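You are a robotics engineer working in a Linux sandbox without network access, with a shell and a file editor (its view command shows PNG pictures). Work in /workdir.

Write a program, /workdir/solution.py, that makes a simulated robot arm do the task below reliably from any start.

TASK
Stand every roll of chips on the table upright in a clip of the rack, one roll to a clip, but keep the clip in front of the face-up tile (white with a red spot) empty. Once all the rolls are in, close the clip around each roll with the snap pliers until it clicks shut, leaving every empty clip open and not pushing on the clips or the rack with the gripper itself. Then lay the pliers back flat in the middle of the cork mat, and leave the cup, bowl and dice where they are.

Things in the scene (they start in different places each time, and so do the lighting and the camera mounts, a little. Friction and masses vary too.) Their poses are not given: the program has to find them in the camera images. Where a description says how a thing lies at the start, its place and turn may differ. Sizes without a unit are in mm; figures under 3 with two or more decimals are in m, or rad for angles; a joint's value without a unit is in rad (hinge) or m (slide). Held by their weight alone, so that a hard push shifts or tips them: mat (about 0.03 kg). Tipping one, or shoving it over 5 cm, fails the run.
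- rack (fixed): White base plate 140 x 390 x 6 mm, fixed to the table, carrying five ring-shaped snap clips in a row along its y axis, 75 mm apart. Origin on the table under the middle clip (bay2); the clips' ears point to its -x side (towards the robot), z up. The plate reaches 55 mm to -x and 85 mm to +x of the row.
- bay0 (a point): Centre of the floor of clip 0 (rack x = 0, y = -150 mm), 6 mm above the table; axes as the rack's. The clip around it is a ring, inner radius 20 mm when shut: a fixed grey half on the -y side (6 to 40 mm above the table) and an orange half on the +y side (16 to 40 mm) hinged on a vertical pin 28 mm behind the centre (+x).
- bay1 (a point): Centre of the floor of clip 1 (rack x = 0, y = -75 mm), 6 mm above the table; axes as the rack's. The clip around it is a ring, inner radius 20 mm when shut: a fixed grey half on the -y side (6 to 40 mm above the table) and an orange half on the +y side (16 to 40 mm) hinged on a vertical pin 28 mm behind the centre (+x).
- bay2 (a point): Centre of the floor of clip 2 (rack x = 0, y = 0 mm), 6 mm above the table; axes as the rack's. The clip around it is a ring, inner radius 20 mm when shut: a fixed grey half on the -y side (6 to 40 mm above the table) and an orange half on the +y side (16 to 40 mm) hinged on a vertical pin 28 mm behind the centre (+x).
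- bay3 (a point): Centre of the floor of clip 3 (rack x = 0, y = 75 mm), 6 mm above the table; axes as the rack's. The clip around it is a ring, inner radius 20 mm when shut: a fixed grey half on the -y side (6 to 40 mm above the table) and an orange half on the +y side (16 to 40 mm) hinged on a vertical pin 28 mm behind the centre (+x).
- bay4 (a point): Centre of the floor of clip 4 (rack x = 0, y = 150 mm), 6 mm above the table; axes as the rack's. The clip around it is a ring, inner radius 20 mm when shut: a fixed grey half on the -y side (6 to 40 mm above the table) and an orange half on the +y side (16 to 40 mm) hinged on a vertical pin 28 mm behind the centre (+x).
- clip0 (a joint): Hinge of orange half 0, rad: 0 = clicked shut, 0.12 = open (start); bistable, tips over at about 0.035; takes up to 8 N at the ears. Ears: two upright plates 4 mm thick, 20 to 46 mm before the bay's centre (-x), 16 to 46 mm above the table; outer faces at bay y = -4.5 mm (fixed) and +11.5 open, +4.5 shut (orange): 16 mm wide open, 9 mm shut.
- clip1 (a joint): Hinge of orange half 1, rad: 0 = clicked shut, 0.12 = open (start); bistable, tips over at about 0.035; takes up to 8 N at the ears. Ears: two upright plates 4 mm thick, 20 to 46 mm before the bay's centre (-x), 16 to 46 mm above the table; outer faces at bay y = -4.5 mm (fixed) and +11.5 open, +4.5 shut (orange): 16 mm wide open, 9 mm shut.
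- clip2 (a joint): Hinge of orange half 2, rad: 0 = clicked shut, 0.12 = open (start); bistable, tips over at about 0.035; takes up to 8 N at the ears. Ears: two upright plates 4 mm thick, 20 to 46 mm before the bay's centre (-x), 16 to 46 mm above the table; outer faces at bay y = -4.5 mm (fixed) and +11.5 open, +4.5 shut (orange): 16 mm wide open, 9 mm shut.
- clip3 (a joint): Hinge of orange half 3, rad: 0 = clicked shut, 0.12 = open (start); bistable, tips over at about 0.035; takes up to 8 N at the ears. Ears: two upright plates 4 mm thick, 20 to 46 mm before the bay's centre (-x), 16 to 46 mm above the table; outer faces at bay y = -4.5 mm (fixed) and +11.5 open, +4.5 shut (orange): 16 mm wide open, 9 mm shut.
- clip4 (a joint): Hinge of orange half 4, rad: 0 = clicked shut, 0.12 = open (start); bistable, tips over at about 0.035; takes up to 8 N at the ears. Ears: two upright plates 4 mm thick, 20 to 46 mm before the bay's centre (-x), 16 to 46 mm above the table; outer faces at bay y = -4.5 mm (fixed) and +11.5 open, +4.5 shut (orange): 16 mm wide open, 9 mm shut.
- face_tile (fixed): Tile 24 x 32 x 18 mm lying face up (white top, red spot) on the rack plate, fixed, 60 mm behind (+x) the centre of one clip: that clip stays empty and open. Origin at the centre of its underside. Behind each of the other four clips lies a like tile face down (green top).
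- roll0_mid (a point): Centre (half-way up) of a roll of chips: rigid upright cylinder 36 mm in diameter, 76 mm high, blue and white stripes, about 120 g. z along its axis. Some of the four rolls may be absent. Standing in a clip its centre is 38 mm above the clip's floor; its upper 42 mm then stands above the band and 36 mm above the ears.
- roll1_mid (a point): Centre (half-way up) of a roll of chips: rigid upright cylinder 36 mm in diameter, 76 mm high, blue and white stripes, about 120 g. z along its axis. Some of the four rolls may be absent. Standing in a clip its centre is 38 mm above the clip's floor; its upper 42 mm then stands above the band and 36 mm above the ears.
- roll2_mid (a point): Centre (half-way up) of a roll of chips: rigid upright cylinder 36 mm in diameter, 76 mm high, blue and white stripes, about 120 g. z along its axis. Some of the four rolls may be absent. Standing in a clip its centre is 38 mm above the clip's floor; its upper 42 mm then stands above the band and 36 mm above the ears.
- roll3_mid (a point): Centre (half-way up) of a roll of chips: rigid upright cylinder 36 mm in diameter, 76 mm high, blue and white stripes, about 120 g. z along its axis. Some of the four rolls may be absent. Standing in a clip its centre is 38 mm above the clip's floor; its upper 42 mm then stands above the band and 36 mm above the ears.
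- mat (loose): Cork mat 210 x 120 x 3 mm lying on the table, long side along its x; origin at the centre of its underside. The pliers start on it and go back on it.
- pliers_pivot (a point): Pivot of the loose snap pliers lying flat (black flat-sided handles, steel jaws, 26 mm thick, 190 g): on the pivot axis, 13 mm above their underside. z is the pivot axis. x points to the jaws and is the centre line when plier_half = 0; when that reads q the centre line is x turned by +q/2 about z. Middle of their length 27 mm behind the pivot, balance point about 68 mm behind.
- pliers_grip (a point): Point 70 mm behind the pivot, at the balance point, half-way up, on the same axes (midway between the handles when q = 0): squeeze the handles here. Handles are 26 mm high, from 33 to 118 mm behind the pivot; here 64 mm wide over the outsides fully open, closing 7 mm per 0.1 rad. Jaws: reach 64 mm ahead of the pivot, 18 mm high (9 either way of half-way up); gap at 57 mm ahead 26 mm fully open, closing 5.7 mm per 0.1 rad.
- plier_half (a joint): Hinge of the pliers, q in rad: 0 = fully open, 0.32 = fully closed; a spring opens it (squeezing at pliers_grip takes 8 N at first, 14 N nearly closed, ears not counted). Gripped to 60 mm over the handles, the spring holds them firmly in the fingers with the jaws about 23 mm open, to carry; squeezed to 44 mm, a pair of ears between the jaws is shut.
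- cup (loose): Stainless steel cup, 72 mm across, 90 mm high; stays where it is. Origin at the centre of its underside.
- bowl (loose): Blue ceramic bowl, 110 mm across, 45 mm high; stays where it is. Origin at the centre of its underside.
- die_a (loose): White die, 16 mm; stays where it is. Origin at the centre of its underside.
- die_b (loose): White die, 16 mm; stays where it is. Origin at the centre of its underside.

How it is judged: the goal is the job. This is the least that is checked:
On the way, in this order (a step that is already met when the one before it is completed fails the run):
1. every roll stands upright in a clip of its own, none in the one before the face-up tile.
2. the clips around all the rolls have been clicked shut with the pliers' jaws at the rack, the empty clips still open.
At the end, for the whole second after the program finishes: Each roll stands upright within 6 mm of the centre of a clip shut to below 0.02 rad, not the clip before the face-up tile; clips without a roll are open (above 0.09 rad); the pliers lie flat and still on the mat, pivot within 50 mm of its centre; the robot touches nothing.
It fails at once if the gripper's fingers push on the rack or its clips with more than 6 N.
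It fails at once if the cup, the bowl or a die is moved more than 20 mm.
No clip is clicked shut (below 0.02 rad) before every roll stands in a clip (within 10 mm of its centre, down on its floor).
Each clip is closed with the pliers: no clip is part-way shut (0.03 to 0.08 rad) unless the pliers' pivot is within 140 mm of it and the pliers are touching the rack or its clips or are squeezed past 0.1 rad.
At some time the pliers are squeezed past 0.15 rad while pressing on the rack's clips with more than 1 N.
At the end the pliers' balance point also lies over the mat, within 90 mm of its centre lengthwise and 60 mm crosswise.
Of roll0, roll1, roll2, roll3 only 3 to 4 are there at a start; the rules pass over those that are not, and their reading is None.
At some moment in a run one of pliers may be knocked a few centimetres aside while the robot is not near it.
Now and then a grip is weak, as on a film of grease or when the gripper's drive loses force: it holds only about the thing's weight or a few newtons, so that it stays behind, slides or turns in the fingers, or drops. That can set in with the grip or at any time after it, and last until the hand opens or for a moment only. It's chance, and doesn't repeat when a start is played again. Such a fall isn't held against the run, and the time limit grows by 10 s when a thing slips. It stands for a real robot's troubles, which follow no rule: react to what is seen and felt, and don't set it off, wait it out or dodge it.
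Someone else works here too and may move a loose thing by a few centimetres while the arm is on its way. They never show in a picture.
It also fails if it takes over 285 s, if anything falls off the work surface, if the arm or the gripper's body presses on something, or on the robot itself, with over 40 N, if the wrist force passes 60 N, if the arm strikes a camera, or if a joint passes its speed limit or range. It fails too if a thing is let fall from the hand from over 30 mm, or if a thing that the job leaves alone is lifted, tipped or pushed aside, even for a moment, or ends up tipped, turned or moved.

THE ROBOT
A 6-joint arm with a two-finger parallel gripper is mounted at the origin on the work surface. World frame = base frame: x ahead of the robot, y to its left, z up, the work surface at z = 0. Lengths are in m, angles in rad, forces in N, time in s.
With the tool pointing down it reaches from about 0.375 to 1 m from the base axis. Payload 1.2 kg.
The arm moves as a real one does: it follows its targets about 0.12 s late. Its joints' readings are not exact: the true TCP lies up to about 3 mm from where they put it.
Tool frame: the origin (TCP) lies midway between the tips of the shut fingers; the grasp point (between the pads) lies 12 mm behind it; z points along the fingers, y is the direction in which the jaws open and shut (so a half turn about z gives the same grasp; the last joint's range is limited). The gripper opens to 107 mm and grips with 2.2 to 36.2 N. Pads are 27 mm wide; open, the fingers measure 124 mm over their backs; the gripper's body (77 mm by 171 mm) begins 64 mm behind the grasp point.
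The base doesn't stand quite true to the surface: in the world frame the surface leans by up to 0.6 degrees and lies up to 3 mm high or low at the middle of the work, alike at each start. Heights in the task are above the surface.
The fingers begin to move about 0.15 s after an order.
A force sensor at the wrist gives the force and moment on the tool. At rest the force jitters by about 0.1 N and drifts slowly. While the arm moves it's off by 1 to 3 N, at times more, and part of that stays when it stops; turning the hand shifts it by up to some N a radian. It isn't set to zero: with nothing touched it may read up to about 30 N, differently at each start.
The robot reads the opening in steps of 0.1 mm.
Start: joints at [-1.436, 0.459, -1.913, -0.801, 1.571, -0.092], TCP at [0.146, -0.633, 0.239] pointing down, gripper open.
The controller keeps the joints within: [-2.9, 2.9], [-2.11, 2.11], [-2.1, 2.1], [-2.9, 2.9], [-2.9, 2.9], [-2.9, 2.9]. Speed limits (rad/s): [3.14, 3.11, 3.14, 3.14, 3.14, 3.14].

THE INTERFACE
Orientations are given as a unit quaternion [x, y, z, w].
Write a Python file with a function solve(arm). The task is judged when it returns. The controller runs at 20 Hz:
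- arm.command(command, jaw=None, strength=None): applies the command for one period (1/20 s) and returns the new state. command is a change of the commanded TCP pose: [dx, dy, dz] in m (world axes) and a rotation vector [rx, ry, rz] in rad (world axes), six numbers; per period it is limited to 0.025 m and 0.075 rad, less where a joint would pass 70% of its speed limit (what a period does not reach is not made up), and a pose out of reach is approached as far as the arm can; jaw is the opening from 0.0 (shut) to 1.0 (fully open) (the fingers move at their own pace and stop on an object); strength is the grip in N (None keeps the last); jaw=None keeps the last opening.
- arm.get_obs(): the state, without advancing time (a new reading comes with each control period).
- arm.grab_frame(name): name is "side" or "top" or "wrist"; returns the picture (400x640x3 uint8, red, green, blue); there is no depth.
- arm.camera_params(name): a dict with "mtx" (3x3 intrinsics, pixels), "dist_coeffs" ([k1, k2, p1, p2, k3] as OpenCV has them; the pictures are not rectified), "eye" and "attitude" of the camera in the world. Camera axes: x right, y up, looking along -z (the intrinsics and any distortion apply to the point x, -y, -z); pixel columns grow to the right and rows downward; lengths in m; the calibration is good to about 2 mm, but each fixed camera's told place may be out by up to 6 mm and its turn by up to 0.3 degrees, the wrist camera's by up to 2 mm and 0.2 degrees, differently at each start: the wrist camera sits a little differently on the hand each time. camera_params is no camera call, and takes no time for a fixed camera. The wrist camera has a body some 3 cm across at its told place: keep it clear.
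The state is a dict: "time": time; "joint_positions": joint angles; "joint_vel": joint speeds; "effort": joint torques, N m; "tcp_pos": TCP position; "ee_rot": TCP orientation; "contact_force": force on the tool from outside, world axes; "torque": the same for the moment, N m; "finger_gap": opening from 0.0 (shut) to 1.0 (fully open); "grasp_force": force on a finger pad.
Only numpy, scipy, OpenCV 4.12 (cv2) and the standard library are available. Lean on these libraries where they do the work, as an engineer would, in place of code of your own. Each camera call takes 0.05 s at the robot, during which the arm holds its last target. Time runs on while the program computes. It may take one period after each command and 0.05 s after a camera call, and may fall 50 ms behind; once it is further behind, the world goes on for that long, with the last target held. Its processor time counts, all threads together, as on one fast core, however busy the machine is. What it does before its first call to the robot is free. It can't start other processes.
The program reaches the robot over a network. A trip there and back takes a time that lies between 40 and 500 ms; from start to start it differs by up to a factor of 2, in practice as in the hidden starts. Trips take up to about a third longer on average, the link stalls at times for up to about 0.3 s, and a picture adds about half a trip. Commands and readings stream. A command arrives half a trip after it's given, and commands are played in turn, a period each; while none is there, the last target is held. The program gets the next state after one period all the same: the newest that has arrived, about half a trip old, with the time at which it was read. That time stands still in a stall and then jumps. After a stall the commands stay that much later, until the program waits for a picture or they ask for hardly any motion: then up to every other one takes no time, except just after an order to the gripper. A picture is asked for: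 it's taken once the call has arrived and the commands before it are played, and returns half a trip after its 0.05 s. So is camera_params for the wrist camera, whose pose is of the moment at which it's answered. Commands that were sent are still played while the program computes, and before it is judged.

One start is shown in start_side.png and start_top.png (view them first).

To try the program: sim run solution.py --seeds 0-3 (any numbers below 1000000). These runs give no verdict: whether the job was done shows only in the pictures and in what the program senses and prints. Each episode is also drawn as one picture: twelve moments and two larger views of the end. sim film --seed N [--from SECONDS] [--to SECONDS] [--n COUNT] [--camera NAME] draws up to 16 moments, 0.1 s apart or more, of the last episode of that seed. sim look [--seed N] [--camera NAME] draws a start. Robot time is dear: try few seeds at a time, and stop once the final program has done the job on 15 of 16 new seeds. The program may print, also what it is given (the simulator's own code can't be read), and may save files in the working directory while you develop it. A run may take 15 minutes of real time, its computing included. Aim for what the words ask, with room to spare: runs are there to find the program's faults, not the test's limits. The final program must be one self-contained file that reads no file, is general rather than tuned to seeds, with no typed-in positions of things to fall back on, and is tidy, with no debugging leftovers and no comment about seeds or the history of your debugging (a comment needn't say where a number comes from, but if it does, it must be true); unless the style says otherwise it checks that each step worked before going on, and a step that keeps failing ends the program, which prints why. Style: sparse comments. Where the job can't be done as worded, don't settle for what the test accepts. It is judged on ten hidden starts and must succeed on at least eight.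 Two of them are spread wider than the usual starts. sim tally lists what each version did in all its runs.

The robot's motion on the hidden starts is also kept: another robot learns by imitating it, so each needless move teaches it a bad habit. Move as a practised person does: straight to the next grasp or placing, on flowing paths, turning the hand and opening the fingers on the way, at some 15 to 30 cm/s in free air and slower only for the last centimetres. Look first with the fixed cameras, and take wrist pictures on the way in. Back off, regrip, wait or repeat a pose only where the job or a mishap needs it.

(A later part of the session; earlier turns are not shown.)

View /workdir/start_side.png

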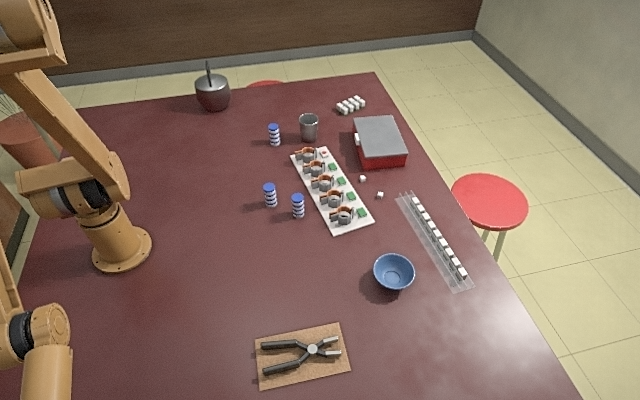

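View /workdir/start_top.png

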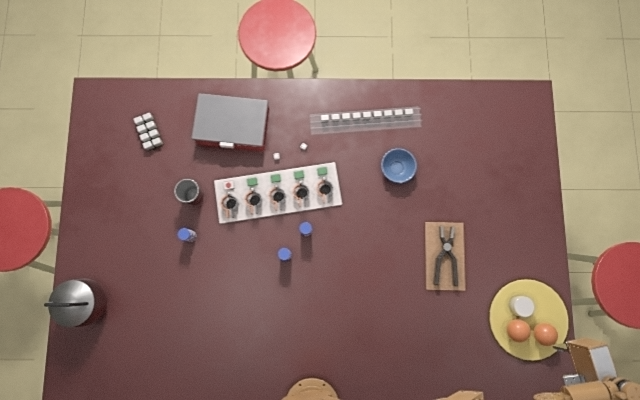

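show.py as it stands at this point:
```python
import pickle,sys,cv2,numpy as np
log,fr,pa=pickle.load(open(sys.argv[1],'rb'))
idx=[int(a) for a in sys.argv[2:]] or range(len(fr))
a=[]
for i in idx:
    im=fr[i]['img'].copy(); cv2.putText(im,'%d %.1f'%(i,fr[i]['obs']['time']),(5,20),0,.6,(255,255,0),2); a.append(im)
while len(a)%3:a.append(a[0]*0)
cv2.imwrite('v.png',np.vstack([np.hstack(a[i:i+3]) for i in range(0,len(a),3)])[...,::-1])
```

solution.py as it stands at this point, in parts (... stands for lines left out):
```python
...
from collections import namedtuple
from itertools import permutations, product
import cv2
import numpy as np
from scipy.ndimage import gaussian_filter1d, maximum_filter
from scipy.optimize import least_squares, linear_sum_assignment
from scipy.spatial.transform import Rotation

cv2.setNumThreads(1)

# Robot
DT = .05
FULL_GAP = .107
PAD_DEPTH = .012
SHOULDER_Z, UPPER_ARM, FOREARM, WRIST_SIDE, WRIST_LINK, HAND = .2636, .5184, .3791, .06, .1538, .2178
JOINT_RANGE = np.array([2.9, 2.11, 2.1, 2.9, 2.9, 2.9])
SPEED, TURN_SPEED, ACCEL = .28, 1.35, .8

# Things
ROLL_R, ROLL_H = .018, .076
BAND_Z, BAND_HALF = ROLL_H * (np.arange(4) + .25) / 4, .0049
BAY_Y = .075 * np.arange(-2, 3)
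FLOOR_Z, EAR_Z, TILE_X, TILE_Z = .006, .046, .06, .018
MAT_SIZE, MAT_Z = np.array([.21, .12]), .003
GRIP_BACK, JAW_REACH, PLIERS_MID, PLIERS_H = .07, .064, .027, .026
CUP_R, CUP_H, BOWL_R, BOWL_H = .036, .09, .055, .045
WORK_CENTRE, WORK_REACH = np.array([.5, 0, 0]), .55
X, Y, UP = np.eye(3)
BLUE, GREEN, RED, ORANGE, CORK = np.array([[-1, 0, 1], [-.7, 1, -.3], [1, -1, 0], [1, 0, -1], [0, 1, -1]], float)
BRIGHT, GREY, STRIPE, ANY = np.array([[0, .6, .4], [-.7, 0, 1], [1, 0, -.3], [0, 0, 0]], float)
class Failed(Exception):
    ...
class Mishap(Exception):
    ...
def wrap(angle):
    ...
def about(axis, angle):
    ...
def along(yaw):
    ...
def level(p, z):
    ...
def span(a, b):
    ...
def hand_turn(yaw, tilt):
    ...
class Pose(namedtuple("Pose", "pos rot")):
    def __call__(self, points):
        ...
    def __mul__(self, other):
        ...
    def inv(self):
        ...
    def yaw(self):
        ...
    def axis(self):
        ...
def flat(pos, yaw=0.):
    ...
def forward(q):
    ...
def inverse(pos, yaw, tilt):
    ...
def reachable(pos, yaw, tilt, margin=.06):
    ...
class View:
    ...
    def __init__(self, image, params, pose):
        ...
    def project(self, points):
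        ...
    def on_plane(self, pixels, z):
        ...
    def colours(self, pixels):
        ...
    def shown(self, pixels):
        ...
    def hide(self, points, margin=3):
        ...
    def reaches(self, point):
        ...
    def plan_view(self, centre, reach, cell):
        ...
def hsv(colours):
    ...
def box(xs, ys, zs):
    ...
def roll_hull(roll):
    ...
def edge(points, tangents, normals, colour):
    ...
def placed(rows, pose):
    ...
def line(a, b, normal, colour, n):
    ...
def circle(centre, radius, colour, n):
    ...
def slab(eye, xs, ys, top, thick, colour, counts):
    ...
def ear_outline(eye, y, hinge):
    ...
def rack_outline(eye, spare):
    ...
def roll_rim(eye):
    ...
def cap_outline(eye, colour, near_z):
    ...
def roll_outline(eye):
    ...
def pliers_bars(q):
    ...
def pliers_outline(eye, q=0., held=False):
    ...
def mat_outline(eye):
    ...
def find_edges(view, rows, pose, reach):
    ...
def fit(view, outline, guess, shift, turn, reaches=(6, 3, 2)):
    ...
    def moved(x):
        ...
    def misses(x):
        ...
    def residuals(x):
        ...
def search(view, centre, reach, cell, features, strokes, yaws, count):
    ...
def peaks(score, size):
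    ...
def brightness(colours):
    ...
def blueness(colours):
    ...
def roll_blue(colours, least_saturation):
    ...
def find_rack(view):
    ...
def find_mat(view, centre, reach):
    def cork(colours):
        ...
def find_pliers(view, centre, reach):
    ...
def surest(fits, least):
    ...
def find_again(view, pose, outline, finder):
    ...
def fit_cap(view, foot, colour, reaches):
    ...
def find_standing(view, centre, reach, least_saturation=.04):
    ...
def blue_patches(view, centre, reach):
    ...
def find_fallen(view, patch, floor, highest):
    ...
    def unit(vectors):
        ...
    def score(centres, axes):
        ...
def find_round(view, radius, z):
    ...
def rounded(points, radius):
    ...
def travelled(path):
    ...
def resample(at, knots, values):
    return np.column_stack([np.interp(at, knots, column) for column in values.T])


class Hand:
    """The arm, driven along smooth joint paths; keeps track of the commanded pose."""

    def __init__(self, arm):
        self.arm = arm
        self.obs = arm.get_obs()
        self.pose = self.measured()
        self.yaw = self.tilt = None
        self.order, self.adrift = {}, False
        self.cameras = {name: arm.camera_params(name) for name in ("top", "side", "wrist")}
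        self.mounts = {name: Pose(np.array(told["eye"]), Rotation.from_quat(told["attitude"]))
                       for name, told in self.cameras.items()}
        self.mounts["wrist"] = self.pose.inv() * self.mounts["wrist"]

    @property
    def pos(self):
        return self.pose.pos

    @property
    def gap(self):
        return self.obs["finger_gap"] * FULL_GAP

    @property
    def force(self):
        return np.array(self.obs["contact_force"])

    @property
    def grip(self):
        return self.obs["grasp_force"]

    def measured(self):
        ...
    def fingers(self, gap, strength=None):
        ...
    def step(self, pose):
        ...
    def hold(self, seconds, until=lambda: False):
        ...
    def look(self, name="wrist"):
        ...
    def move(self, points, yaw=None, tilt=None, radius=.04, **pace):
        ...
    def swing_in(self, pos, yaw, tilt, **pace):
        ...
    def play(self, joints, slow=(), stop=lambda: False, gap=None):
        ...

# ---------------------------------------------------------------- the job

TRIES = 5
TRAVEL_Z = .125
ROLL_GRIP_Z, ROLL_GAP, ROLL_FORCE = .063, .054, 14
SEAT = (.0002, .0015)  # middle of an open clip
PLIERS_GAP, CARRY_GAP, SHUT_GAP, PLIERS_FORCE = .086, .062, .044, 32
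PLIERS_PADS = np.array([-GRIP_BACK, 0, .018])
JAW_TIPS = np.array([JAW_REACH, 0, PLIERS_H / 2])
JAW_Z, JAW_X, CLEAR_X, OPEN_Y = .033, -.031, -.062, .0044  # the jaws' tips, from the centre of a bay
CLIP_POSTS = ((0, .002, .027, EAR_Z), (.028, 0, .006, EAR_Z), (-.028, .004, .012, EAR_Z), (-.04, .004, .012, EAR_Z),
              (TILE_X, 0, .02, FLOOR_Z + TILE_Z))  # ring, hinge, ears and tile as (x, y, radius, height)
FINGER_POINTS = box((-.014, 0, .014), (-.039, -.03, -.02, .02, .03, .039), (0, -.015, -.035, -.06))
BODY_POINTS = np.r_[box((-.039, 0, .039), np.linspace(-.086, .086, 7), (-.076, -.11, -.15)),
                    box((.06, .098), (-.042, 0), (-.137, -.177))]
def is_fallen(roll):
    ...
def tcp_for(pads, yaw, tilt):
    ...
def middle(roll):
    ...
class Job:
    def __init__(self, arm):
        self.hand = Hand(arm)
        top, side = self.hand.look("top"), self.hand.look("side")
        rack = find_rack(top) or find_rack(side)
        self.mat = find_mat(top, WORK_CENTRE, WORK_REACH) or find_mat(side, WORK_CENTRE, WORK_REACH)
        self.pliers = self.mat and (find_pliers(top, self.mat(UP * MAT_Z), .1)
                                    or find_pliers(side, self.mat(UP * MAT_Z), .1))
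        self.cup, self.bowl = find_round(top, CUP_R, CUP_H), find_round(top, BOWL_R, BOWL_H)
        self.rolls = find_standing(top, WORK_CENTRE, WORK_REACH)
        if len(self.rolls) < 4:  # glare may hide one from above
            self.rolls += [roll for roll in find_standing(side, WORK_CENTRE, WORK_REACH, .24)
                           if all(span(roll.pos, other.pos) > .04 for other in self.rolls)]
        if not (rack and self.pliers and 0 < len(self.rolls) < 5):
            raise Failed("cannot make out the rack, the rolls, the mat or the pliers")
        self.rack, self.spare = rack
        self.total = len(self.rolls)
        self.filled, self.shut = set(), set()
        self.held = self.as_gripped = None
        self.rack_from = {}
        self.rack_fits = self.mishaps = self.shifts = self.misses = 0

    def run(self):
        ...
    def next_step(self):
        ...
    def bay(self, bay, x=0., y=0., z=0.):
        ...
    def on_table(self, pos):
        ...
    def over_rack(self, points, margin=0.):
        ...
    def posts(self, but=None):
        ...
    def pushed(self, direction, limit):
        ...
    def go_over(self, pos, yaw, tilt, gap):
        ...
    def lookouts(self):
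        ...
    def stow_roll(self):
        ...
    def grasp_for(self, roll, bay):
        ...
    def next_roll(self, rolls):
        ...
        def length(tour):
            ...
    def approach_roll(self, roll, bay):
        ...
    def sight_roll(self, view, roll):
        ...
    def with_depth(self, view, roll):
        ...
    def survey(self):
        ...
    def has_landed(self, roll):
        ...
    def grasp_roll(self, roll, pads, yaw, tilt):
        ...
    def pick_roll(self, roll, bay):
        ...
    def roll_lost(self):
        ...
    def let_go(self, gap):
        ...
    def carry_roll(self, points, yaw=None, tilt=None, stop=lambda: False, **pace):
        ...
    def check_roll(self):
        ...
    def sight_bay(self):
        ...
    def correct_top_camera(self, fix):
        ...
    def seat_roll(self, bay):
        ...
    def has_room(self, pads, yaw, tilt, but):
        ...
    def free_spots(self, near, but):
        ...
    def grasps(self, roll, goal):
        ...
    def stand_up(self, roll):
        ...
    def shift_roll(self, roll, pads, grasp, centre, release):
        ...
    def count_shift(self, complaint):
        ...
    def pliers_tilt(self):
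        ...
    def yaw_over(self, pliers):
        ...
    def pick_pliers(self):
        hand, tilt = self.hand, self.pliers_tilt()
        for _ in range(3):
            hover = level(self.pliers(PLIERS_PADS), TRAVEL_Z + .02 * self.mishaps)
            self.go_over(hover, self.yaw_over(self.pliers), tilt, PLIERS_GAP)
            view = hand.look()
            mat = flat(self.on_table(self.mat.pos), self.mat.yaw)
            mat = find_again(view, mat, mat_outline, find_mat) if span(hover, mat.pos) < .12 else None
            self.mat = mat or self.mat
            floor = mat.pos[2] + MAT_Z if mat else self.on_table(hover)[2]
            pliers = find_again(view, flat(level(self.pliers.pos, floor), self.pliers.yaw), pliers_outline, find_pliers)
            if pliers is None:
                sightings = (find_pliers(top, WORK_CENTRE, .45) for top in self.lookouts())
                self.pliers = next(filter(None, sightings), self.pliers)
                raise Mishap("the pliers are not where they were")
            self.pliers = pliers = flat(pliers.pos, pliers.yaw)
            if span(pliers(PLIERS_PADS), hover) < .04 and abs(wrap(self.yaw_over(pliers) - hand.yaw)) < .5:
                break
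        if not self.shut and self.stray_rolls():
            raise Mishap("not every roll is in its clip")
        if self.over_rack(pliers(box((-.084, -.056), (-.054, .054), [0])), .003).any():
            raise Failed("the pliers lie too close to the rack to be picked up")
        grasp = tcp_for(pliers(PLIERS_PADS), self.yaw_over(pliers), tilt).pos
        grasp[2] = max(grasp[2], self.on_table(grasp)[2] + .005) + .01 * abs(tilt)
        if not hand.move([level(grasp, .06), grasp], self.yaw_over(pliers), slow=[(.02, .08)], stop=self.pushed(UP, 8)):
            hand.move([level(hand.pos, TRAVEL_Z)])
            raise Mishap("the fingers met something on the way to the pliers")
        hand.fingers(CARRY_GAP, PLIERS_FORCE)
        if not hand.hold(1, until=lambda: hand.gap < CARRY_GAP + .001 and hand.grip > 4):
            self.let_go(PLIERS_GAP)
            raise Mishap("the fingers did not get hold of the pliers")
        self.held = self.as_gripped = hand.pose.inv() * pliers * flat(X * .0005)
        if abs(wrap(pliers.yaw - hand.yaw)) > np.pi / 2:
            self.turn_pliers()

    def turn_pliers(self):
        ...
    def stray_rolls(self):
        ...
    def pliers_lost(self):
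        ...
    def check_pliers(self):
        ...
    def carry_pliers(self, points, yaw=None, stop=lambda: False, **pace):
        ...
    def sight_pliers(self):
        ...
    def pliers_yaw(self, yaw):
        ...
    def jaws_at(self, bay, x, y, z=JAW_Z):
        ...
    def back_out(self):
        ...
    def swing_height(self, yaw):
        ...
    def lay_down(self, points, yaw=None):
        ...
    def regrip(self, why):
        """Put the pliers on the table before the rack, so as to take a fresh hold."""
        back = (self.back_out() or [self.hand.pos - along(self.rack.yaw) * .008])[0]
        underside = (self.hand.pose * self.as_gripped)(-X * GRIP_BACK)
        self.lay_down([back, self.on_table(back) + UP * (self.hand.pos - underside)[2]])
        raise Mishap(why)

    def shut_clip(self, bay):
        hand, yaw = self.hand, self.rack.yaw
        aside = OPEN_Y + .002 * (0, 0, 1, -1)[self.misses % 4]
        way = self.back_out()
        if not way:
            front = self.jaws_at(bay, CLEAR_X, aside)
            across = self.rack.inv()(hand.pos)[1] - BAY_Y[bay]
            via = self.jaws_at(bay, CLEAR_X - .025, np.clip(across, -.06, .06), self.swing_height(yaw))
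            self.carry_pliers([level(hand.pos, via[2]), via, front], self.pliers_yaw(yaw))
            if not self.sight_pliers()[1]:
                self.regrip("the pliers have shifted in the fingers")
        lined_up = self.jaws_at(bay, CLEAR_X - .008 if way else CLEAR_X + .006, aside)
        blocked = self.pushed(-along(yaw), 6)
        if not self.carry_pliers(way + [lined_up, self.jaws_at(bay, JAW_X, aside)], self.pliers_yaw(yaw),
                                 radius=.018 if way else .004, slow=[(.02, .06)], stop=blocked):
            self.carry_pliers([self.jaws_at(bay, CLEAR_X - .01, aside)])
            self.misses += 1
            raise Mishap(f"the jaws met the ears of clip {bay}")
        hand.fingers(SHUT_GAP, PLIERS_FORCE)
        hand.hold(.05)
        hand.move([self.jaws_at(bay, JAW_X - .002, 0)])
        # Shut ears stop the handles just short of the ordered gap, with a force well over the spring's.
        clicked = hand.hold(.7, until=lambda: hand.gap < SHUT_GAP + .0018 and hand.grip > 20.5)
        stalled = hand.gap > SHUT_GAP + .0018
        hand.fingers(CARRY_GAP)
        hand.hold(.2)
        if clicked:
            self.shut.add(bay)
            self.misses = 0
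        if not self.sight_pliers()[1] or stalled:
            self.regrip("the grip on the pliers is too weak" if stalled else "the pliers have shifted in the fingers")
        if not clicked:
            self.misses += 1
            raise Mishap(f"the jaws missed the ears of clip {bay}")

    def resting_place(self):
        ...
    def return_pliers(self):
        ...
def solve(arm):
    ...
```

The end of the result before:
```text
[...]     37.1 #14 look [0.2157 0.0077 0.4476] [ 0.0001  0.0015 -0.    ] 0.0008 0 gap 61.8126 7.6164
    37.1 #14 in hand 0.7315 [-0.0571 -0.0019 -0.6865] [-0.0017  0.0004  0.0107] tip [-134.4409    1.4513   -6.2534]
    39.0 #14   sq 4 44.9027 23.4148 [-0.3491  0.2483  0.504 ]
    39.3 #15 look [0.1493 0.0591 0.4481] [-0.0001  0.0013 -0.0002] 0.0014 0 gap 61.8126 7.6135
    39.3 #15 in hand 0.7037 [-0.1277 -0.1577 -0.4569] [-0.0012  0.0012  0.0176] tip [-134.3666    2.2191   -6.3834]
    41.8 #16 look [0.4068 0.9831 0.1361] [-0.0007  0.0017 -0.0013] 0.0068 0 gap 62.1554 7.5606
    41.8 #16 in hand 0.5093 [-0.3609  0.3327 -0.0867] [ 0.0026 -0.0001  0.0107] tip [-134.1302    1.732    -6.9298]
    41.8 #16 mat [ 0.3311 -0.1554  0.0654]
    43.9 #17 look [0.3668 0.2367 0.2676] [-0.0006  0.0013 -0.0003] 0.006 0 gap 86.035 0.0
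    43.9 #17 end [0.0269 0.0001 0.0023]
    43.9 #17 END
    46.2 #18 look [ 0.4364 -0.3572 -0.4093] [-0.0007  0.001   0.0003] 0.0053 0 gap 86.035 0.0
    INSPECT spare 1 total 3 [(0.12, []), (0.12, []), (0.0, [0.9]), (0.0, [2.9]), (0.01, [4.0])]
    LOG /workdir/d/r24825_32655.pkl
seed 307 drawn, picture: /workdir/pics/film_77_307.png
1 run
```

```bash
cd /workdir && cat off.py; ls -t d | head -70 | wc -l; ls d | wc -l; python3 show.py d/r24825_32655.pkl 8 10 13 15
```

View /workdir/v.png

```text
import pickle,sys,time,numpy as np,cv2
np.set_printoptions(precision=4,suppress=True,linewidth=200)
from scipy.spatial.transform import Rotation
import importlib
S=importlib.import_module(__import__('os').environ.get('M','p1'))
o0=pickle.load(open('d/s0_1229.pkl','rb'))
def P(o): return S.Pose(o['tcp_pos'],Rotation.from_quat(o['ee_rot']))
def C(p): return S.Pose(p['eye'],Rotation.from_quat(p['attitude']))
mount=P(o0['obs']).inv()*C(o0['wrist_p'])
def load(f):
    global log,fr,pa
    log,fr,pa=pickle.load(open(f,'rb')); return log,fr,pa
def V(i):
    f=fr[i]
    if f['name']!='wrist': return S.View(f['img'],pa[f['name']],C(pa[f['name']]))
    t=P(f['obs']);v=S.View(f['img'],pa['wrist'],t*mount);g=f['obs']['finger_gap']*.107/2
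    for s in(1,-1):
        v.hide(t(S.box((-.012,.013),(s*g,s*(g+.009)),(-.07,0))),2); v.hide(t(S.box((-.012,.013),(s*(g-.002),s*(g+.035)),(-.07,-.058))),2)
    v.hidden[356:]=1
    return v
def draw(v,items,crop=None,k=3):
    im=v.image.copy(); im[v.hidden>0]*=.7
    im=cv2.resize(im.astype(np.uint8),None,fx=k,fy=k,interpolation=cv2.INTER_CUBIC)
    for pts in items:
        for p in v.project(pts): cv2.circle(im,tuple(((p+.5)*k-.5).round().astype(int)),1,(255,255,0),-1)
    if crop: im=im[crop[2]*k:crop[3]*k,crop[0]*k:crop[1]*k]
    return im
def ol(v,f,p): return p(f(p.inv()(v.eye))[:,:3])
def save(a,n=2):
    while len(a)%n:a.append(a[0]*0)
    cv2.imwrite('v.png',np.vstack([np.hstack(a[i:i+n]) for i in range(0,len(a),n)])[...,::-1])
59
59
```

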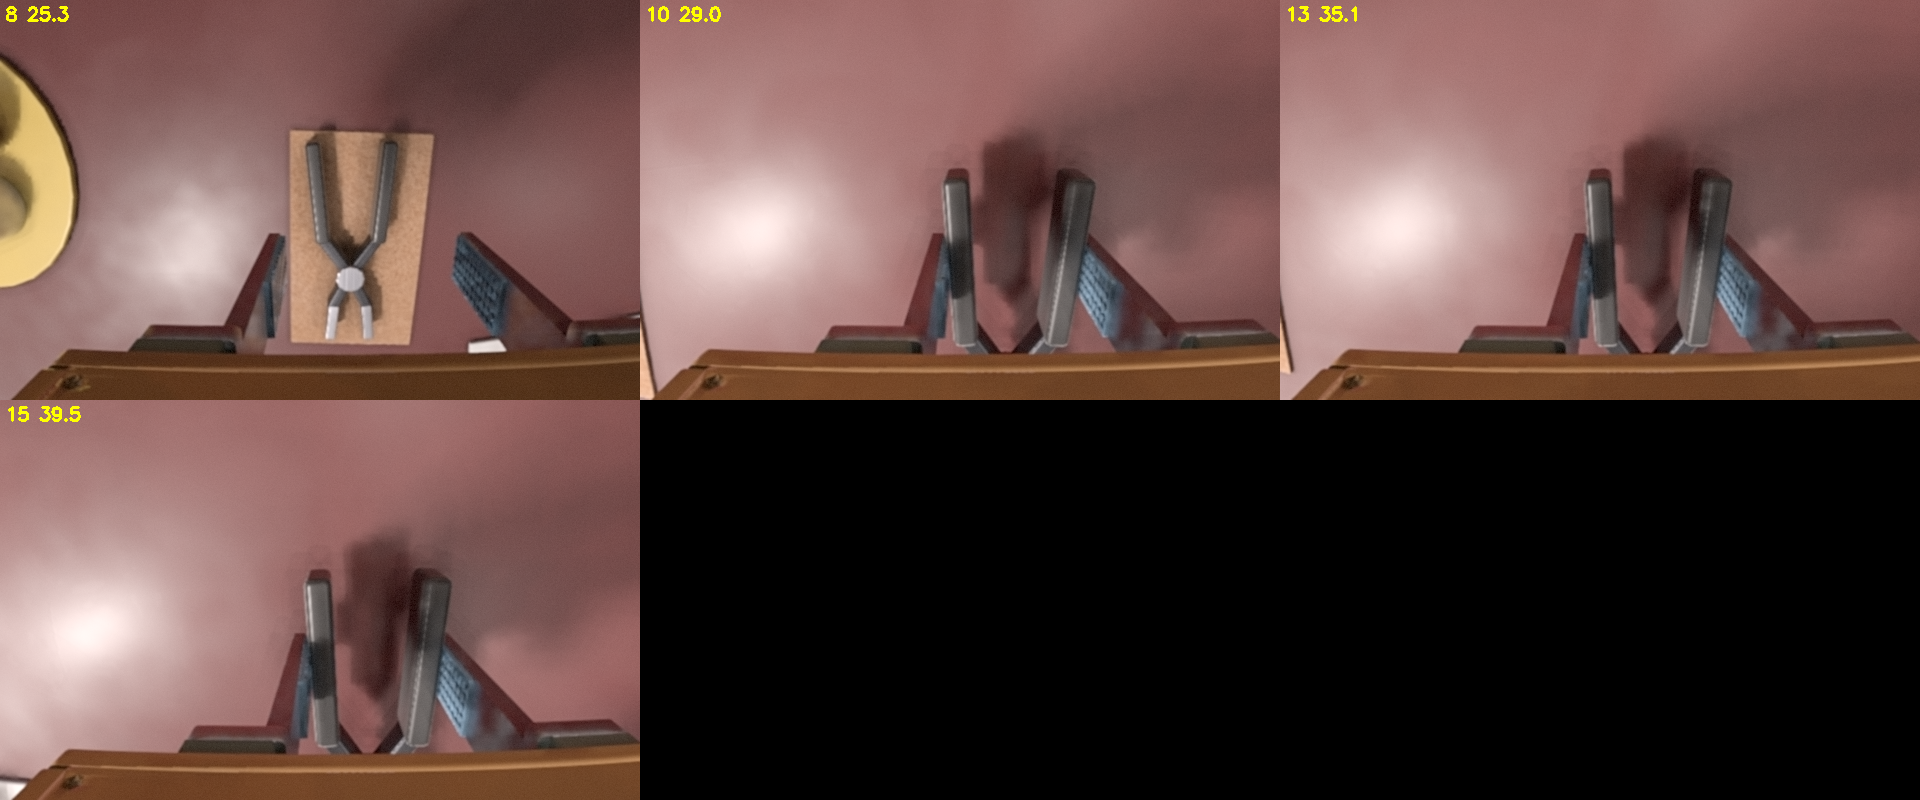

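```bash
cd /workdir && cat > st.py <<'EOF'
import pickle,glob,os,numpy as np
from scipy.spatial.transform import Rotation as R
np.set_printoptions(precision=2,suppress=True,linewidth=200)
for f in sorted(glob.glob('d/r*.pkl'),key=os.path.getmtime)[-45:]:
    log,fr,pa=pickle.load(open(f,'rb'))
    out=[]
    for i,(c,j,s,o) in enumerate(log):
        if j is not None and abs(j*.107-.044)<1e-4:
            k=max(range(i,min(i+25,len(log))),key=lambda k:log[k][3]['grasp_force'])
            rot=R.from_quat(o['ee_rot']); y=rot.apply([0,1,0])
            out.append((round(float((np.array(log[k][3]['contact_force'])-o['contact_force'])@y),1)))
    print(f,out)
log,fr,pa=pickle.load(open('d/r24825_32655.pkl','rb'))
for t0,t1 in((29.4,30.5),(31.6,32.7),(33.6,35)):
    L=[l for l in log if t0<l[3]['time']<t1]; o0=L[0][3]; rk=R.from_rotvec([0,0,-.091]).inv()
    for l in L:
        o=l[3]; print('%.2f'%o['time'],rk.apply(np.array(o['tcp_pos'])-[.615,-.0405,0])*1e3,rk.apply(np.array(o['contact_force'])-o0['contact_force']),rk.apply(np.array(o['torque'])-o0['torque']),round(o['finger_gap']*107,1),round(o['grasp_force'],1))
    print()
EOF
python3 st.py
```

```text
d/r22530_5251.pkl []
d/r22546_5253.pkl [-1.8, -3.6, -1.7]
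d/r22893_7719.pkl []
d/r22917_7717.pkl [1.4, 1.2, 1.7, 1.2]
d/r22921_7722.pkl [-0.3, 1.1, 1.4, -0.1]
d/r23178_15554.pkl []
d/r23184_15549.pkl [-2.3, 2.0, 1.4]
d/r23185_15556.pkl [-0.7, 2.3, 0.3, -1.3]
d/r23186_15548.pkl [-2.5, 1.5, 1.2, 2.3]
d/r23260_21901.pkl []
d/r23261_21898.pkl []
d/r23261_21899.pkl []
d/r23290_21894.pkl []
d/r23443_26755.pkl []
d/r23447_26756.pkl []
d/r23459_26754.pkl []
d/r23460_26757.pkl []
d/r23468_28876.pkl []
d/r23504_29131.pkl []
d/r23589_2614.pkl [0.3, 0.0, 0.2, 2.1]
d/r23591_2617.pkl [0.7, 4.6, 2.2, -0.1]
d/r23598_2615.pkl [1.8, 0.0, 1.1, 1.0]
d/r23756_8037.pkl [1.4, -0.5, -2.0]
d/r23762_8036.pkl [-2.6, 1.7, 1.9, -1.7]
d/r23768_12807.pkl []
d/r23770_8035.pkl [-0.4, -0.4, 1.5, 1.5]
d/r23775_13531.pkl []
d/r23779_8034.pkl [1.8, -0.8, -0.8, 2.1]
d/r23815_13674.pkl [0.9, 1.5, 2.5]
d/r23821_12162.pkl []
d/r24322_25283.pkl [1.4, -0.6, -0.3, -0.3]
d/r24325_25281.pkl [2.5, 0.5, -0.8, -0.3]
d/r24326_25284.pkl [1.4, -1.5, 0.3]
d/r24329_25282.pkl [1.8, -1.5, 0.6, -0.9]
d/r24374_29828.pkl [0.9, 0.7, 0.6]
d/r24379_30060.pkl [-1.4, -0.7, -0.1]
d/r24383_29495.pkl [2.1, 2.1, 0.5, 1.4]
d/r24392_29825.pkl [3.0, 2.1, 2.3, 1.8]
d/r24429_6178.pkl [-0.4]
d/r24430_6181.pkl [0.6]
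d/r24430_6179.pkl [-0.5]
d/r24576_8930.pkl [2.2, 2.3, 1.5]
d/r24576_8929.pkl [2.1, 0.6, -1.4]
d/r24582_8931.pkl [-2.8, -2.7, -2.7, -4.4]
d/r24825_32655.pkl [6.0, 0.7, 1.6]
29.44 [-183.62    3.18   23.6 ] [0. 0. 0.] [0. 0. 0.] 62.2 7.6
29.50 [-181.43    3.17   23.81] [-9.08 -0.45  0.2 ] [-0.12  1.66  0.07] 62.2 9.5
29.54 [-181.14    3.37   24.1 ] [-11.15  -1.08   4.95] [-0.14  1.16  0.12] 62.3 8.0
29.60 [-175.33    3.79   23.14] [ 0.75  1.58 -0.42] [ 0.38 -0.02  0.31] 62.2 8.4
29.65 [-172.03    3.92   23.08] [-0.18  1.57 -0.87] [0.46 0.03 0.35] 62.2 8.6
29.70 [-171.15    4.02   23.04] [-0.48  2.08  0.39] [0.46 0.06 0.35] 62.2 8.5
29.74 [-171.6     4.06   22.97] [0.01 1.73 1.05] [ 0.46 -0.14  0.33] 62.2 8.3
29.79 [-173.65    4.12   22.64] [-0.35  1.38 -0.09] [ 0.33 -0.14  0.26] 62.2 8.1
29.85 [-178.64    4.07   22.46] [-0.31  1.75  0.32] [ 0.23 -0.1   0.18] 62.2 8.0
29.89 [-183.56    3.89   22.56] [0.73 0.44 0.29] [-0.05 -0.01  0.03] 62.2 7.6
29.94 [-190.      3.67   22.88] [-0.79 -0.71  1.01] [-0.02  0.02  0.03] 62.2 7.6
29.99 [-196.02    3.59   23.28] [-0.46  0.26 -0.15] [0.   0.06 0.03] 62.2 7.6
30.05 [-201.38    3.52   23.73] [-0.9  -0.23 -0.09] [-0.    0.08  0.01] 62.2 7.6
30.10 [-204.15    3.45   23.94] [-0.58  0.04  0.5 ] [0.01 0.05 0.  ] 62.2 7.6
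30.15 [-205.52    3.4    23.97] [-0.9  -0.3  -0.66] [-0.01  0.06  0.03] 62.2 7.6
30.20 [-206.09    3.39   23.88] [-0.62 -0.46 -0.07] [-0.02  0.03  0.02] 62.2 7.6
30.25 [-206.36    3.42   24.02] [-0.67 -0.49 -0.03] [0.   0.03 0.02] 62.2 7.6
30.30 [-206.44    3.43   24.75] [-0.54 -0.18 -0.65] [-0.03 -0.02  0.02] 62.2 7.6
30.34 [-206.72    3.47   26.53] [-0.72 -0.43 -0.55] [ 0.01 -0.01  0.02] 62.2 7.6
30.40 [-207.19    3.51   31.14] [ 0.49 -0.36 -0.98] [-0.01  0.    0.02] 62.2 7.6
30.45 [-207.57    3.51   37.05] [ 0.23  0.64 -1.56] [-0.01  0.    0.02] 62.2 7.6

31.64 [-185.68    3.48   24.27] [0. 0. 0.] [0. 0. 0.] 62.2 7.6
31.68 [-183.07    3.5    24.01] [ 0.59 -0.13 -1.28] [ 0.   -0.01  0.02] 62.2 7.6
31.74 [-181.62    3.54   24.26] [-9.27 -1.18 -0.29] [-0.14  1.73 -0.03] 62.2 9.3
31.79 [-181.42    3.57   24.44] [-16.07  -1.73  -0.15] [-0.29  3.05 -0.05] 62.3 10.7
31.84 [-180.75    3.62   24.49] [-14.19  -3.06   6.59] [-0.38  1.71  0.01] 62.3 7.9
31.89 [-173.96    3.93   22.98] [ 2.42  0.6  -1.86] [ 0.2  -0.09  0.17] 62.2 8.0
31.94 [-170.89    3.93   22.82] [ 0.85  1.21 -1.07] [ 0.3  -0.05  0.21] 62.2 8.2
31.99 [-171.37    4.     22.83] [ 0.75  0.44 -0.98] [ 0.22 -0.12  0.14] 62.2 7.9
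32.04 [-173.82    4.06   22.63] [ 1.47  0.75 -1.05] [ 0.11 -0.11  0.06] 62.2 7.7
32.09 [-178.29    4.03   22.51] [ 1.06 -0.49 -0.65] [-0.01 -0.06  0.01] 62.2 7.6
32.14 [-184.25    4.01   22.66] [ 1.01 -1.55 -0.71] [ 0.02 -0.03 -0.01] 62.2 7.6
32.19 [-190.69    3.98   22.99] [ 1.41 -1.76 -0.96] [0.03 0.   0.01] 62.2 7.6
32.24 [-196.58    3.96   23.4 ] [ 1.69 -1.53 -0.44] [0.01 0.06 0.01] 62.2 7.6
32.28 [-200.46    3.92   23.71] [-0.29 -0.19 -0.35] [-0.01  0.08  0.  ] 62.2 7.6
32.34 [-203.92    3.84   23.98] [-1.2  -0.46  0.5 ] [0.   0.04 0.01] 62.2 7.6
32.39 [-205.33    3.76   23.99] [-0.24 -0.76 -0.43] [-0.01  0.02  0.01] 62.2 7.6
32.43 [-205.87    3.71   23.91] [-0.01 -0.42 -0.52] [0.01 0.01 0.  ] 62.2 7.6
32.49 [-206.24    3.66   24.02] [-0.22 -0.16 -0.41] [-0.    0.01 -0.02] 62.2 7.6
32.54 [-206.32    3.63   24.74] [-0.17 -0.98 -1.3 ] [-0.    0.01  0.01] 62.2 7.6
32.58 [-206.61    3.63   26.52] [-0.03 -0.88 -0.47] [ 0.02  0.   -0.01] 62.2 7.6
32.64 [-207.08    3.63   31.11] [ 0.17 -0.73 -1.06] [ 0.01 -0.01 -0.  ] 62.2 7.6
32.68 [-207.4     3.61   35.94] [-0.71 -1.17 -0.21] [ 0.02 -0.01 -0.02] 62.2 7.6

33.63 [-196.68    5.52   23.67] [0. 0. 0.] [0. 0. 0.] 62.2 7.6
33.68 [-196.06    5.5    23.7 ] [-0.26  0.39 -0.31] [-0.01  0.02  0.  ] 62.2 7.6
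33.73 [-194.69    5.49   24.1 ] [-0.11  0.35 -0.02] [ 0.01  0.04 -0.  ] 62.2 7.6
33.77 [-192.77    5.49   24.44] [-0.01 -0.26 -0.41] [-0.01  0.05  0.01] 62.2 7.6
33.83 [-189.58    5.48   24.57] [-0.79 -0.3   0.21] [0.02 0.02 0.01] 62.2 7.6
33.88 [-185.6     5.5    24.35] [ 0.74 -0.15  1.08] [ 0.   -0.01 -0.  ] 62.2 7.6
33.92 [-182.97    5.53   24.11] [ 0.57 -0.3   0.13] [-0.01 -0.02  0.01] 62.2 7.6
33.98 [-180.06    5.56   23.84] [ 1.1  -0.35 -0.17] [ 0.   -0.02  0.01] 62.2 7.6
34.02 [-177.21    5.58   23.67] [ 0.06 -0.35 -0.87] [0.   0.   0.01] 62.2 7.6
34.08 [-174.31    5.59   23.58] [-0.09  0.97  1.2 ] [-0.01 -0.01 -0.01] 62.2 7.6
34.13 [-170.99    5.6    23.53] [0.41 0.76 1.45] [ 0.01 -0.03  0.01] 62.2 7.6
34.18 [-168.58    5.6    23.45] [0.6  0.57 0.1 ] [-0.01 -0.04  0.02] 62.2 7.6
34.23 [-166.94    5.6    23.36] [ 0.89 -0.35 -0.07] [-0.01 -0.04  0.01] 62.2 7.6
34.27 [-166.23    5.61   23.33] [ 0.73 -0.42 -0.82] [ 0.01 -0.03  0.  ] 62.2 7.6
34.33 [-165.86    5.62   23.4 ] [ 0.61 -0.24 -0.11] [ 0.01 -0.01  0.02] 62.2 7.6
34.38 [-165.8     5.61   23.48] [ 0.5  -0.52  0.08] [ 0.   -0.01  0.02] 62.2 7.6
34.43 [-165.8     5.55   23.49] [ 0.32  0.41 -0.  ] [0.2  0.07 0.17] 58.7 8.9
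34.48 [-166.36    4.82   23.51] [-2.25 -1.29  1.  ] [-0.32  0.43 -0.18] 51.1 17.3
34.53 [-166.97    3.03   23.34] [-0.33 -1.11  0.28] [-0.26  0.08 -0.18] 46.7 15.5
34.58 [-167.09    1.63   23.13] [-0.2   1.39 -0.35] [0.3  0.04 0.26] 45.2 19.4
34.63 [-167.16    1.     23.13] [ 0.96  3.99 -0.65] [ 0.76 -0.15  0.59] 44.8 24.3
34.68 [-167.16    0.7    23.21] [ 1.36  5.49 -0.66] [ 0.97 -0.18  0.75] 44.7 25.6
34.73 [-167.16    0.62   23.3 ] [ 1.54  5.65 -0.57] [ 1.02 -0.21  0.77] 44.7 26.0
34.78 [-167.15    0.62   23.35] [ 1.82  5.35 -0.55] [ 1.   -0.2   0.75] 44.6 26.1
34.83 [-167.16    0.62   23.37] [ 1.93  5.68 -0.37] [ 1.01 -0.2   0.73] 44.6 26.1
34.88 [-167.25    0.05   23.36] [ 0.77  0.92 -0.54] [ 0.2  -0.08  0.16] 48.2 14.2
34.93 [-167.42   -0.69   23.36] [ 0.61 -0.15 -0.39] [ 0.02 -0.    0.01] 56.0 8.7
```

```bash
cd /workdir && cat > rp.py <<'EOF'
import pickle,glob,os,sys,numpy as np,io,contextlib
from scipy.spatial.transform import Rotation as R
import solution as S
np.set_printoptions(precision=2,suppress=True,linewidth=200)
class A:
    def __init__(s,f):
        s.log,s.fr,s.pa=pickle.load(open(f,'rb')); s.i=0; s.k=0; s.o=s.fr[0]['obs']
    def get_obs(s): return s.o
    def camera_params(s,n): return s.pa[n]
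    def command(s,c,jaw=None,strength=None):
        lim=s.fr[s.k]['i'] if s.k<len(s.fr) else len(s.log)
        s.o=s.log[min(s.i,lim-1)][3]; s.i+=1; return s.o
    def grab_frame(s,n):
        f=s.fr[s.k]; assert f['name']==n; s.k+=1; s.i=f['i']; s.o=f['obs']; return f['img']
sp=S.Job.sight_pliers
rows=[]
def hook(j):
    r=sp(j); a=j.hand.arm
    lim=a.fr[a.k]['i']
    for i in range(a.i,lim):
        c,jw,s,o=a.log[i]
        if jw is not None and abs(jw*.107-.044)<1e-4:
            k=max(range(i,min(i+25,len(a.log))),key=lambda k:a.log[k][3]['grasp_force'])
            F=(np.array(a.log[k][3]['contact_force'])-o['contact_force'])@R.from_quat(o['ee_rot']).apply([0,1,0])
            d=j.as_gripped.inv()*j.held
            row=[len(j.shut),(j.held(S.JAW_TIPS)-j.as_gripped(S.JAW_TIPS))[1]*1e3,d(-S.X*.07)[1]*1e3,d.yaw*134,j.as_gripped(S.JAW_TIPS)[1]*1e3,F]
            rows.append(row); print(np.array(row),file=sys.stderr)
    return r
S.Job.sight_pliers=hook
for f in sorted(glob.glob('d/r*.pkl'),key=os.path.getmtime)[-26:]:
    print(f,file=sys.stderr)
    try:
        with contextlib.redirect_stdout(io.StringIO()): S.solve(A(f))
    except Exception as e: print('  x',repr(e)[:50],file=sys.stderr)
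r=np.array(rows)
for m in (r[:,0]==0,r[:,0]>0):
    x=r[m]; print(len(x),x.mean(0),x.std(0)); print(np.linalg.lstsq(np.c_[x[:,2:4],np.ones(len(x))],x[:,5])[0])
EOF
python3 rp.py 2>&1
```

```text
d/r23589_2614.pkl
[ 0.   -0.36 -0.55  0.22 -0.    0.27]
[ 1.    0.58 -0.98  1.56 -0.    0.  ]
[ 1.   -0.32 -0.43  0.11  0.    0.19]
[ 2.    0.58 -0.97  1.54  0.    2.12]
d/r23591_2617.pkl
[ 0.   -0.18 -0.06 -0.14 -0.    0.66]
[ 1.   -0.01 -0.96  0.93 -0.    4.57]
[ 1.   -0.22 -0.06 -0.16  0.    2.22]
[ 2.    0.47  0.95 -0.51  0.   -0.05]
d/r23598_2615.pkl
[ 0.    0.08  0.21 -0.15 -0.    1.76]
[ 1.    0.14 -0.52  0.67 -0.    0.  ]
[ 1.    0.06  0.21 -0.14  0.    1.12]
[ 2.    0.96  1.12 -0.11  0.    1.02]
d/r23756_8037.pkl
[ 0.   -0.14  0.43 -0.54  0.    1.41]
[ 1.    0.81  1.62 -0.77  0.   -0.55]
[ 2.   -1.09 -0.62 -0.47  0.   -2.04]
d/r23762_8036.pkl
[ 0.   -1.12 -0.53 -0.57 -0.   -2.56]
[ 1.    0.79  0.75  0.01 -0.    1.7 ]
[ 2.    0.82  0.04  0.78 -0.    1.89]
[ 3.    0.05  0.02  0.06 -0.   -1.69]
d/r23768_12807.pkl
  x IndexError('list index out of range')
d/r23770_8035.pkl
[ 0.   -0.4   0.04 -0.42  0.   -0.42]
[ 1.   -0.5  -0.29 -0.23  0.   -0.41]
[ 2.    0.62 -0.68  1.29  0.    1.5 ]
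[ 3.    0.86 -0.53  1.39  0.    1.5 ]
d/r23775_13531.pkl
  x IndexError('list index out of range')
d/r23779_8034.pkl
[0.   0.18 0.15 0.1  0.   1.78]
[ 1.   -0.45 -0.2  -0.28  0.   -0.77]
[ 2.   -0.22 -0.21 -0.05  0.   -0.79]
[ 3.    1.58 -0.42  1.98  0.    2.08]
d/r23815_13674.pkl
[ 0.    0.26 -0.01  0.3  -0.    0.86]
[ 1.    0.56 -0.69  1.26 -0.    1.53]
[ 2.    0.65 -0.75  1.39 -0.    2.54]
d/r23821_12162.pkl
  x AssertionError()
d/r24322_25283.pkl
[ 0.   -1.18 -0.5  -0.65 -0.    1.39]
[ 1.    0.27 -0.33  0.59 -0.   -0.63]
[ 2.    0.93 -0.2   1.12 -0.   -0.31]
[ 3.    1.24 -0.15  1.36 -0.   -0.34]
d/r24325_25281.pkl
[0.   0.5  0.18 0.3  0.   2.45]
[ 1.    0.31 -0.12  0.37  0.    0.47]
[ 2.    0.38 -0.13  0.45  0.   -0.75]
[ 3.    0.22 -0.11  0.28  0.   -0.32]
d/r24326_25284.pkl
[ 0.    1.67  0.33  1.35 -0.    1.42]
[ 1.    0.76 -0.3   1.   -0.   -1.53]
[ 2.    1.4  -0.03  1.4  -0.    0.3 ]
d/r24329_25282.pkl
[ 0.    1.52  0.35  1.19 -0.    1.83]
[ 1.    0.95 -0.49  1.39 -0.   -1.47]
[ 2.    1.07 -0.44  1.47 -0.    0.61]
[ 3.    1.35 -0.42  1.74 -0.   -0.89]
d/r24374_29828.pkl
[ 0.    0.02  0.01 -0.04 -0.    0.89]
[ 1.   -0.13 -0.39  0.22 -0.    0.74]
[ 2.   -0.07 -0.36  0.25 -0.    0.57]
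d/r24379_30060.pkl
[ 0.    2.32  0.9   1.44 -0.   -1.41]
[ 1.    2.04 -0.2   2.19 -0.   -0.72]
[ 2.    2.08 -0.19  2.23 -0.   -0.07]
d/r24383_29495.pkl
[ 0.   -0.2   0.02 -0.21  0.    2.09]
[ 1.    0.31 -0.71  1.    0.    2.06]
[ 2.    0.24 -0.78  1.01  0.    0.45]
[ 3.    0.33 -0.78  1.11  0.    1.4 ]
d/r24392_29825.pkl
[ 0.    0.37  0.74 -0.36  0.    2.98]
[ 1.    0.06 -0.27  0.33  0.    2.15]
[ 2.    0.15 -0.21  0.37  0.    2.28]
[ 3.    0.38 -0.2   0.57  0.    1.81]
d/r24429_6178.pkl
  x AssertionError()
d/r24430_6181.pkl
  x AssertionError()
d/r24430_6179.pkl
  x AssertionError()
d/r24576_8930.pkl
[ 0.   -0.14  0.23 -0.36 -0.    2.19]
[ 1.    0.03 -0.3   0.34 -0.    2.27]
[ 2.    0.52 -0.25  0.77 -0.    1.51]
d/r24576_8929.pkl
[ 0.    0.33  0.5  -0.15 -0.    2.09]
[ 1.   -0.47 -0.27 -0.23 -0.    0.65]
[ 2.   -0.7  -0.17 -0.57 -0.   -1.39]
d/r24582_8931.pkl
[ 0.   -1.65 -1.03 -0.65 -0.   -2.83]
[ 1.   -2.12 -0.67 -1.5  -0.   -2.68]
[ 2.   -1.78 -0.39 -1.43 -0.   -2.7 ]
[ 3.   -1.99 -0.4  -1.61 -0.   -4.43]
d/r24825_32655.pkl
[0.   2.56 0.73 1.85 0.   6.04]
[ 1.    1.28 -0.23  1.48  0.    0.68]
[ 2.    1.52 -0.01  1.51  0.    1.63]
20 [ 0.    0.22  0.11  0.13 -0.    1.14] [0.   1.06 0.47 0.73 0.   1.91]
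[2.29 0.17 0.88]
52 [ 1.73  0.33 -0.25  0.57 -0.    0.37] [0.74 0.87 0.48 0.9  0.   1.6 ]
[ 0.25  0.84 -0.05]
```

```bash
cd /workdir && cp solution.py sol_v1.py && python3 - <<'EOF'
s = open('solution.py').read()
def rep(a, b, n=1):
    global s
    assert s.count(a) == n, (s.count(a), a)
    s = s.replace(a, b)
rep("PAD_DEPTH = .012\n", "PAD_DEPTH, SENSOR_DEPTH = .012, .19\n")
rep(".086, .062, .044, 32", ".086, .0636, .044, 32")
rep("self.shifts = self.misses = 0", "self.shifts = self.aim = 0")
rep('''    @property
    def grip(self):''', '''    @property
    def moment(self):
        return np.array(self.obs["torque"])

    @property
    def grip(self):''')
a = s.index("    def shut_clip"); b = s.index("        hand.fingers(SHUT_GAP")
s = s[:a] + '''    def enter_jaws(self, bay):
        """Slide the open jaws over the ears of a clip."""
        hand, yaw, aside = self.hand, self.rack.yaw, OPEN_Y + self.aim
        way = self.back_out()
        if not way:
            front = self.jaws_at(bay, CLEAR_X, aside)
            if np.linalg.norm(front - hand.pos) > .012:
                across = self.rack.inv()(hand.pos)[1] - BAY_Y[bay]
                via = self.jaws_at(bay, CLEAR_X - .025, np.clip(across, -.06, .06), self.swing_height(yaw))
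                self.carry_pliers([level(hand.pos, via[2]), via, front], self.pliers_yaw(yaw))
            if not self.sight_pliers()[1]:
                self.regrip("the pliers have shifted in the fingers")
        lined_up = self.jaws_at(bay, CLEAR_X - .008 if way else CLEAR_X + .006, aside)
        blocked, zero = self.pushed(-along(yaw), 6), hand.moment
        if not self.carry_pliers(way + [lined_up, self.jaws_at(bay, JAW_X, aside)], self.pliers_yaw(yaw),
                                 radius=.018 if way else .004, slow=[(.02, .06)], stop=blocked):
            # The moment about the line from the sensor to between the jaws tells which of them struck.
            lever = hand.pose.rot.apply(self.held(JAW_TIPS) + UP * SENSOR_DEPTH)
            self.aim -= .002 * np.sign((hand.moment - zero) @ lever)
            self.carry_pliers([self.jaws_at(bay, CLEAR_X - .002, aside)])
            raise Mishap(f"the jaws met the ears of clip {bay}")

    def shut_clip(self, bay):
        hand = self.hand
        self.enter_jaws(bay)
''' + s[b:]
rep("            self.misses += 1\n", "")
rep("            self.shut.add(bay)\n            self.misses = 0\n", "            self.shut.add(bay)\n")
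rep("        hand.move([self.jaws_at(bay, JAW_X - .002, 0)])\n", "        hand.move([self.jaws_at(bay, JAW_X - .002, self.aim)])\n")
rep("        self.held = self.as_gripped = hand.pose.inv() * pliers * flat(X * .0005)\n",
    "        self.held = self.as_gripped = hand.pose.inv() * pliers * flat(X * .0005)\n        self.aim = 0\n")
open('solution.py', 'w').write(s)
EOF
python3 -m pyflakes solution.py; sed -n '/def enter_jaws/,/def resting_place/p' solution.py
```

```text
    def enter_jaws(self, bay):
        """Slide the open jaws over the ears of a clip."""
        hand, yaw, aside = self.hand, self.rack.yaw, OPEN_Y + self.aim
        way = self.back_out()
        if not way:
            front = self.jaws_at(bay, CLEAR_X, aside)
            if np.linalg.norm(front - hand.pos) > .012:
                across = self.rack.inv()(hand.pos)[1] - BAY_Y[bay]
                via = self.jaws_at(bay, CLEAR_X - .025, np.clip(across, -.06, .06), self.swing_height(yaw))
                self.carry_pliers([level(hand.pos, via[2]), via, front], self.pliers_yaw(yaw))
            if not self.sight_pliers()[1]:
                self.regrip("the pliers have shifted in the fingers")
        lined_up = self.jaws_at(bay, CLEAR_X - .008 if way else CLEAR_X + .006, aside)
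        blocked, zero = self.pushed(-along(yaw), 6), hand.moment
        if not self.carry_pliers(way + [lined_up, self.jaws_at(bay, JAW_X, aside)], self.pliers_yaw(yaw),
                                 radius=.018 if way else .004, slow=[(.02, .06)], stop=blocked):
            # The moment about the line from the sensor to between the jaws tells which of them struck.
            lever = hand.pose.rot.apply(self.held(JAW_TIPS) + UP * SENSOR_DEPTH)
            self.aim -= .002 * np.sign((hand.moment - zero) @ lever)
            self.carry_pliers([self.jaws_at(bay, CLEAR_X - .002, aside)])
            raise Mishap(f"the jaws met the ears of clip {bay}")

    def shut_clip(self, bay):
        hand = self.hand
        self.enter_jaws(bay)
        hand.fingers(SHUT_GAP, PLIERS_FORCE)
        hand.hold(.05)
        hand.move([self.jaws_at(bay, JAW_X - .002, self.aim)])
        # Shut ears stop the handles just short of the ordered gap, with a force well over the spring's.
        clicked = hand.hold(.7, until=lambda: hand.gap < SHUT_GAP + .0018 and hand.grip > 20.5)
        stalled = hand.gap > SHUT_GAP + .0018
        hand.fingers(CARRY_GAP)
        hand.hold(.2)
        if clicked:
            self.shut.add(bay)
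        if not self.sight_pliers()[1] or stalled:
            self.regrip("the grip on the pliers is too weak" if stalled else "the pliers have shifted in the fingers")
        if not clicked:
            raise Mishap(f"the jaws missed the ears of clip {bay}")

    def resting_place(self):
```

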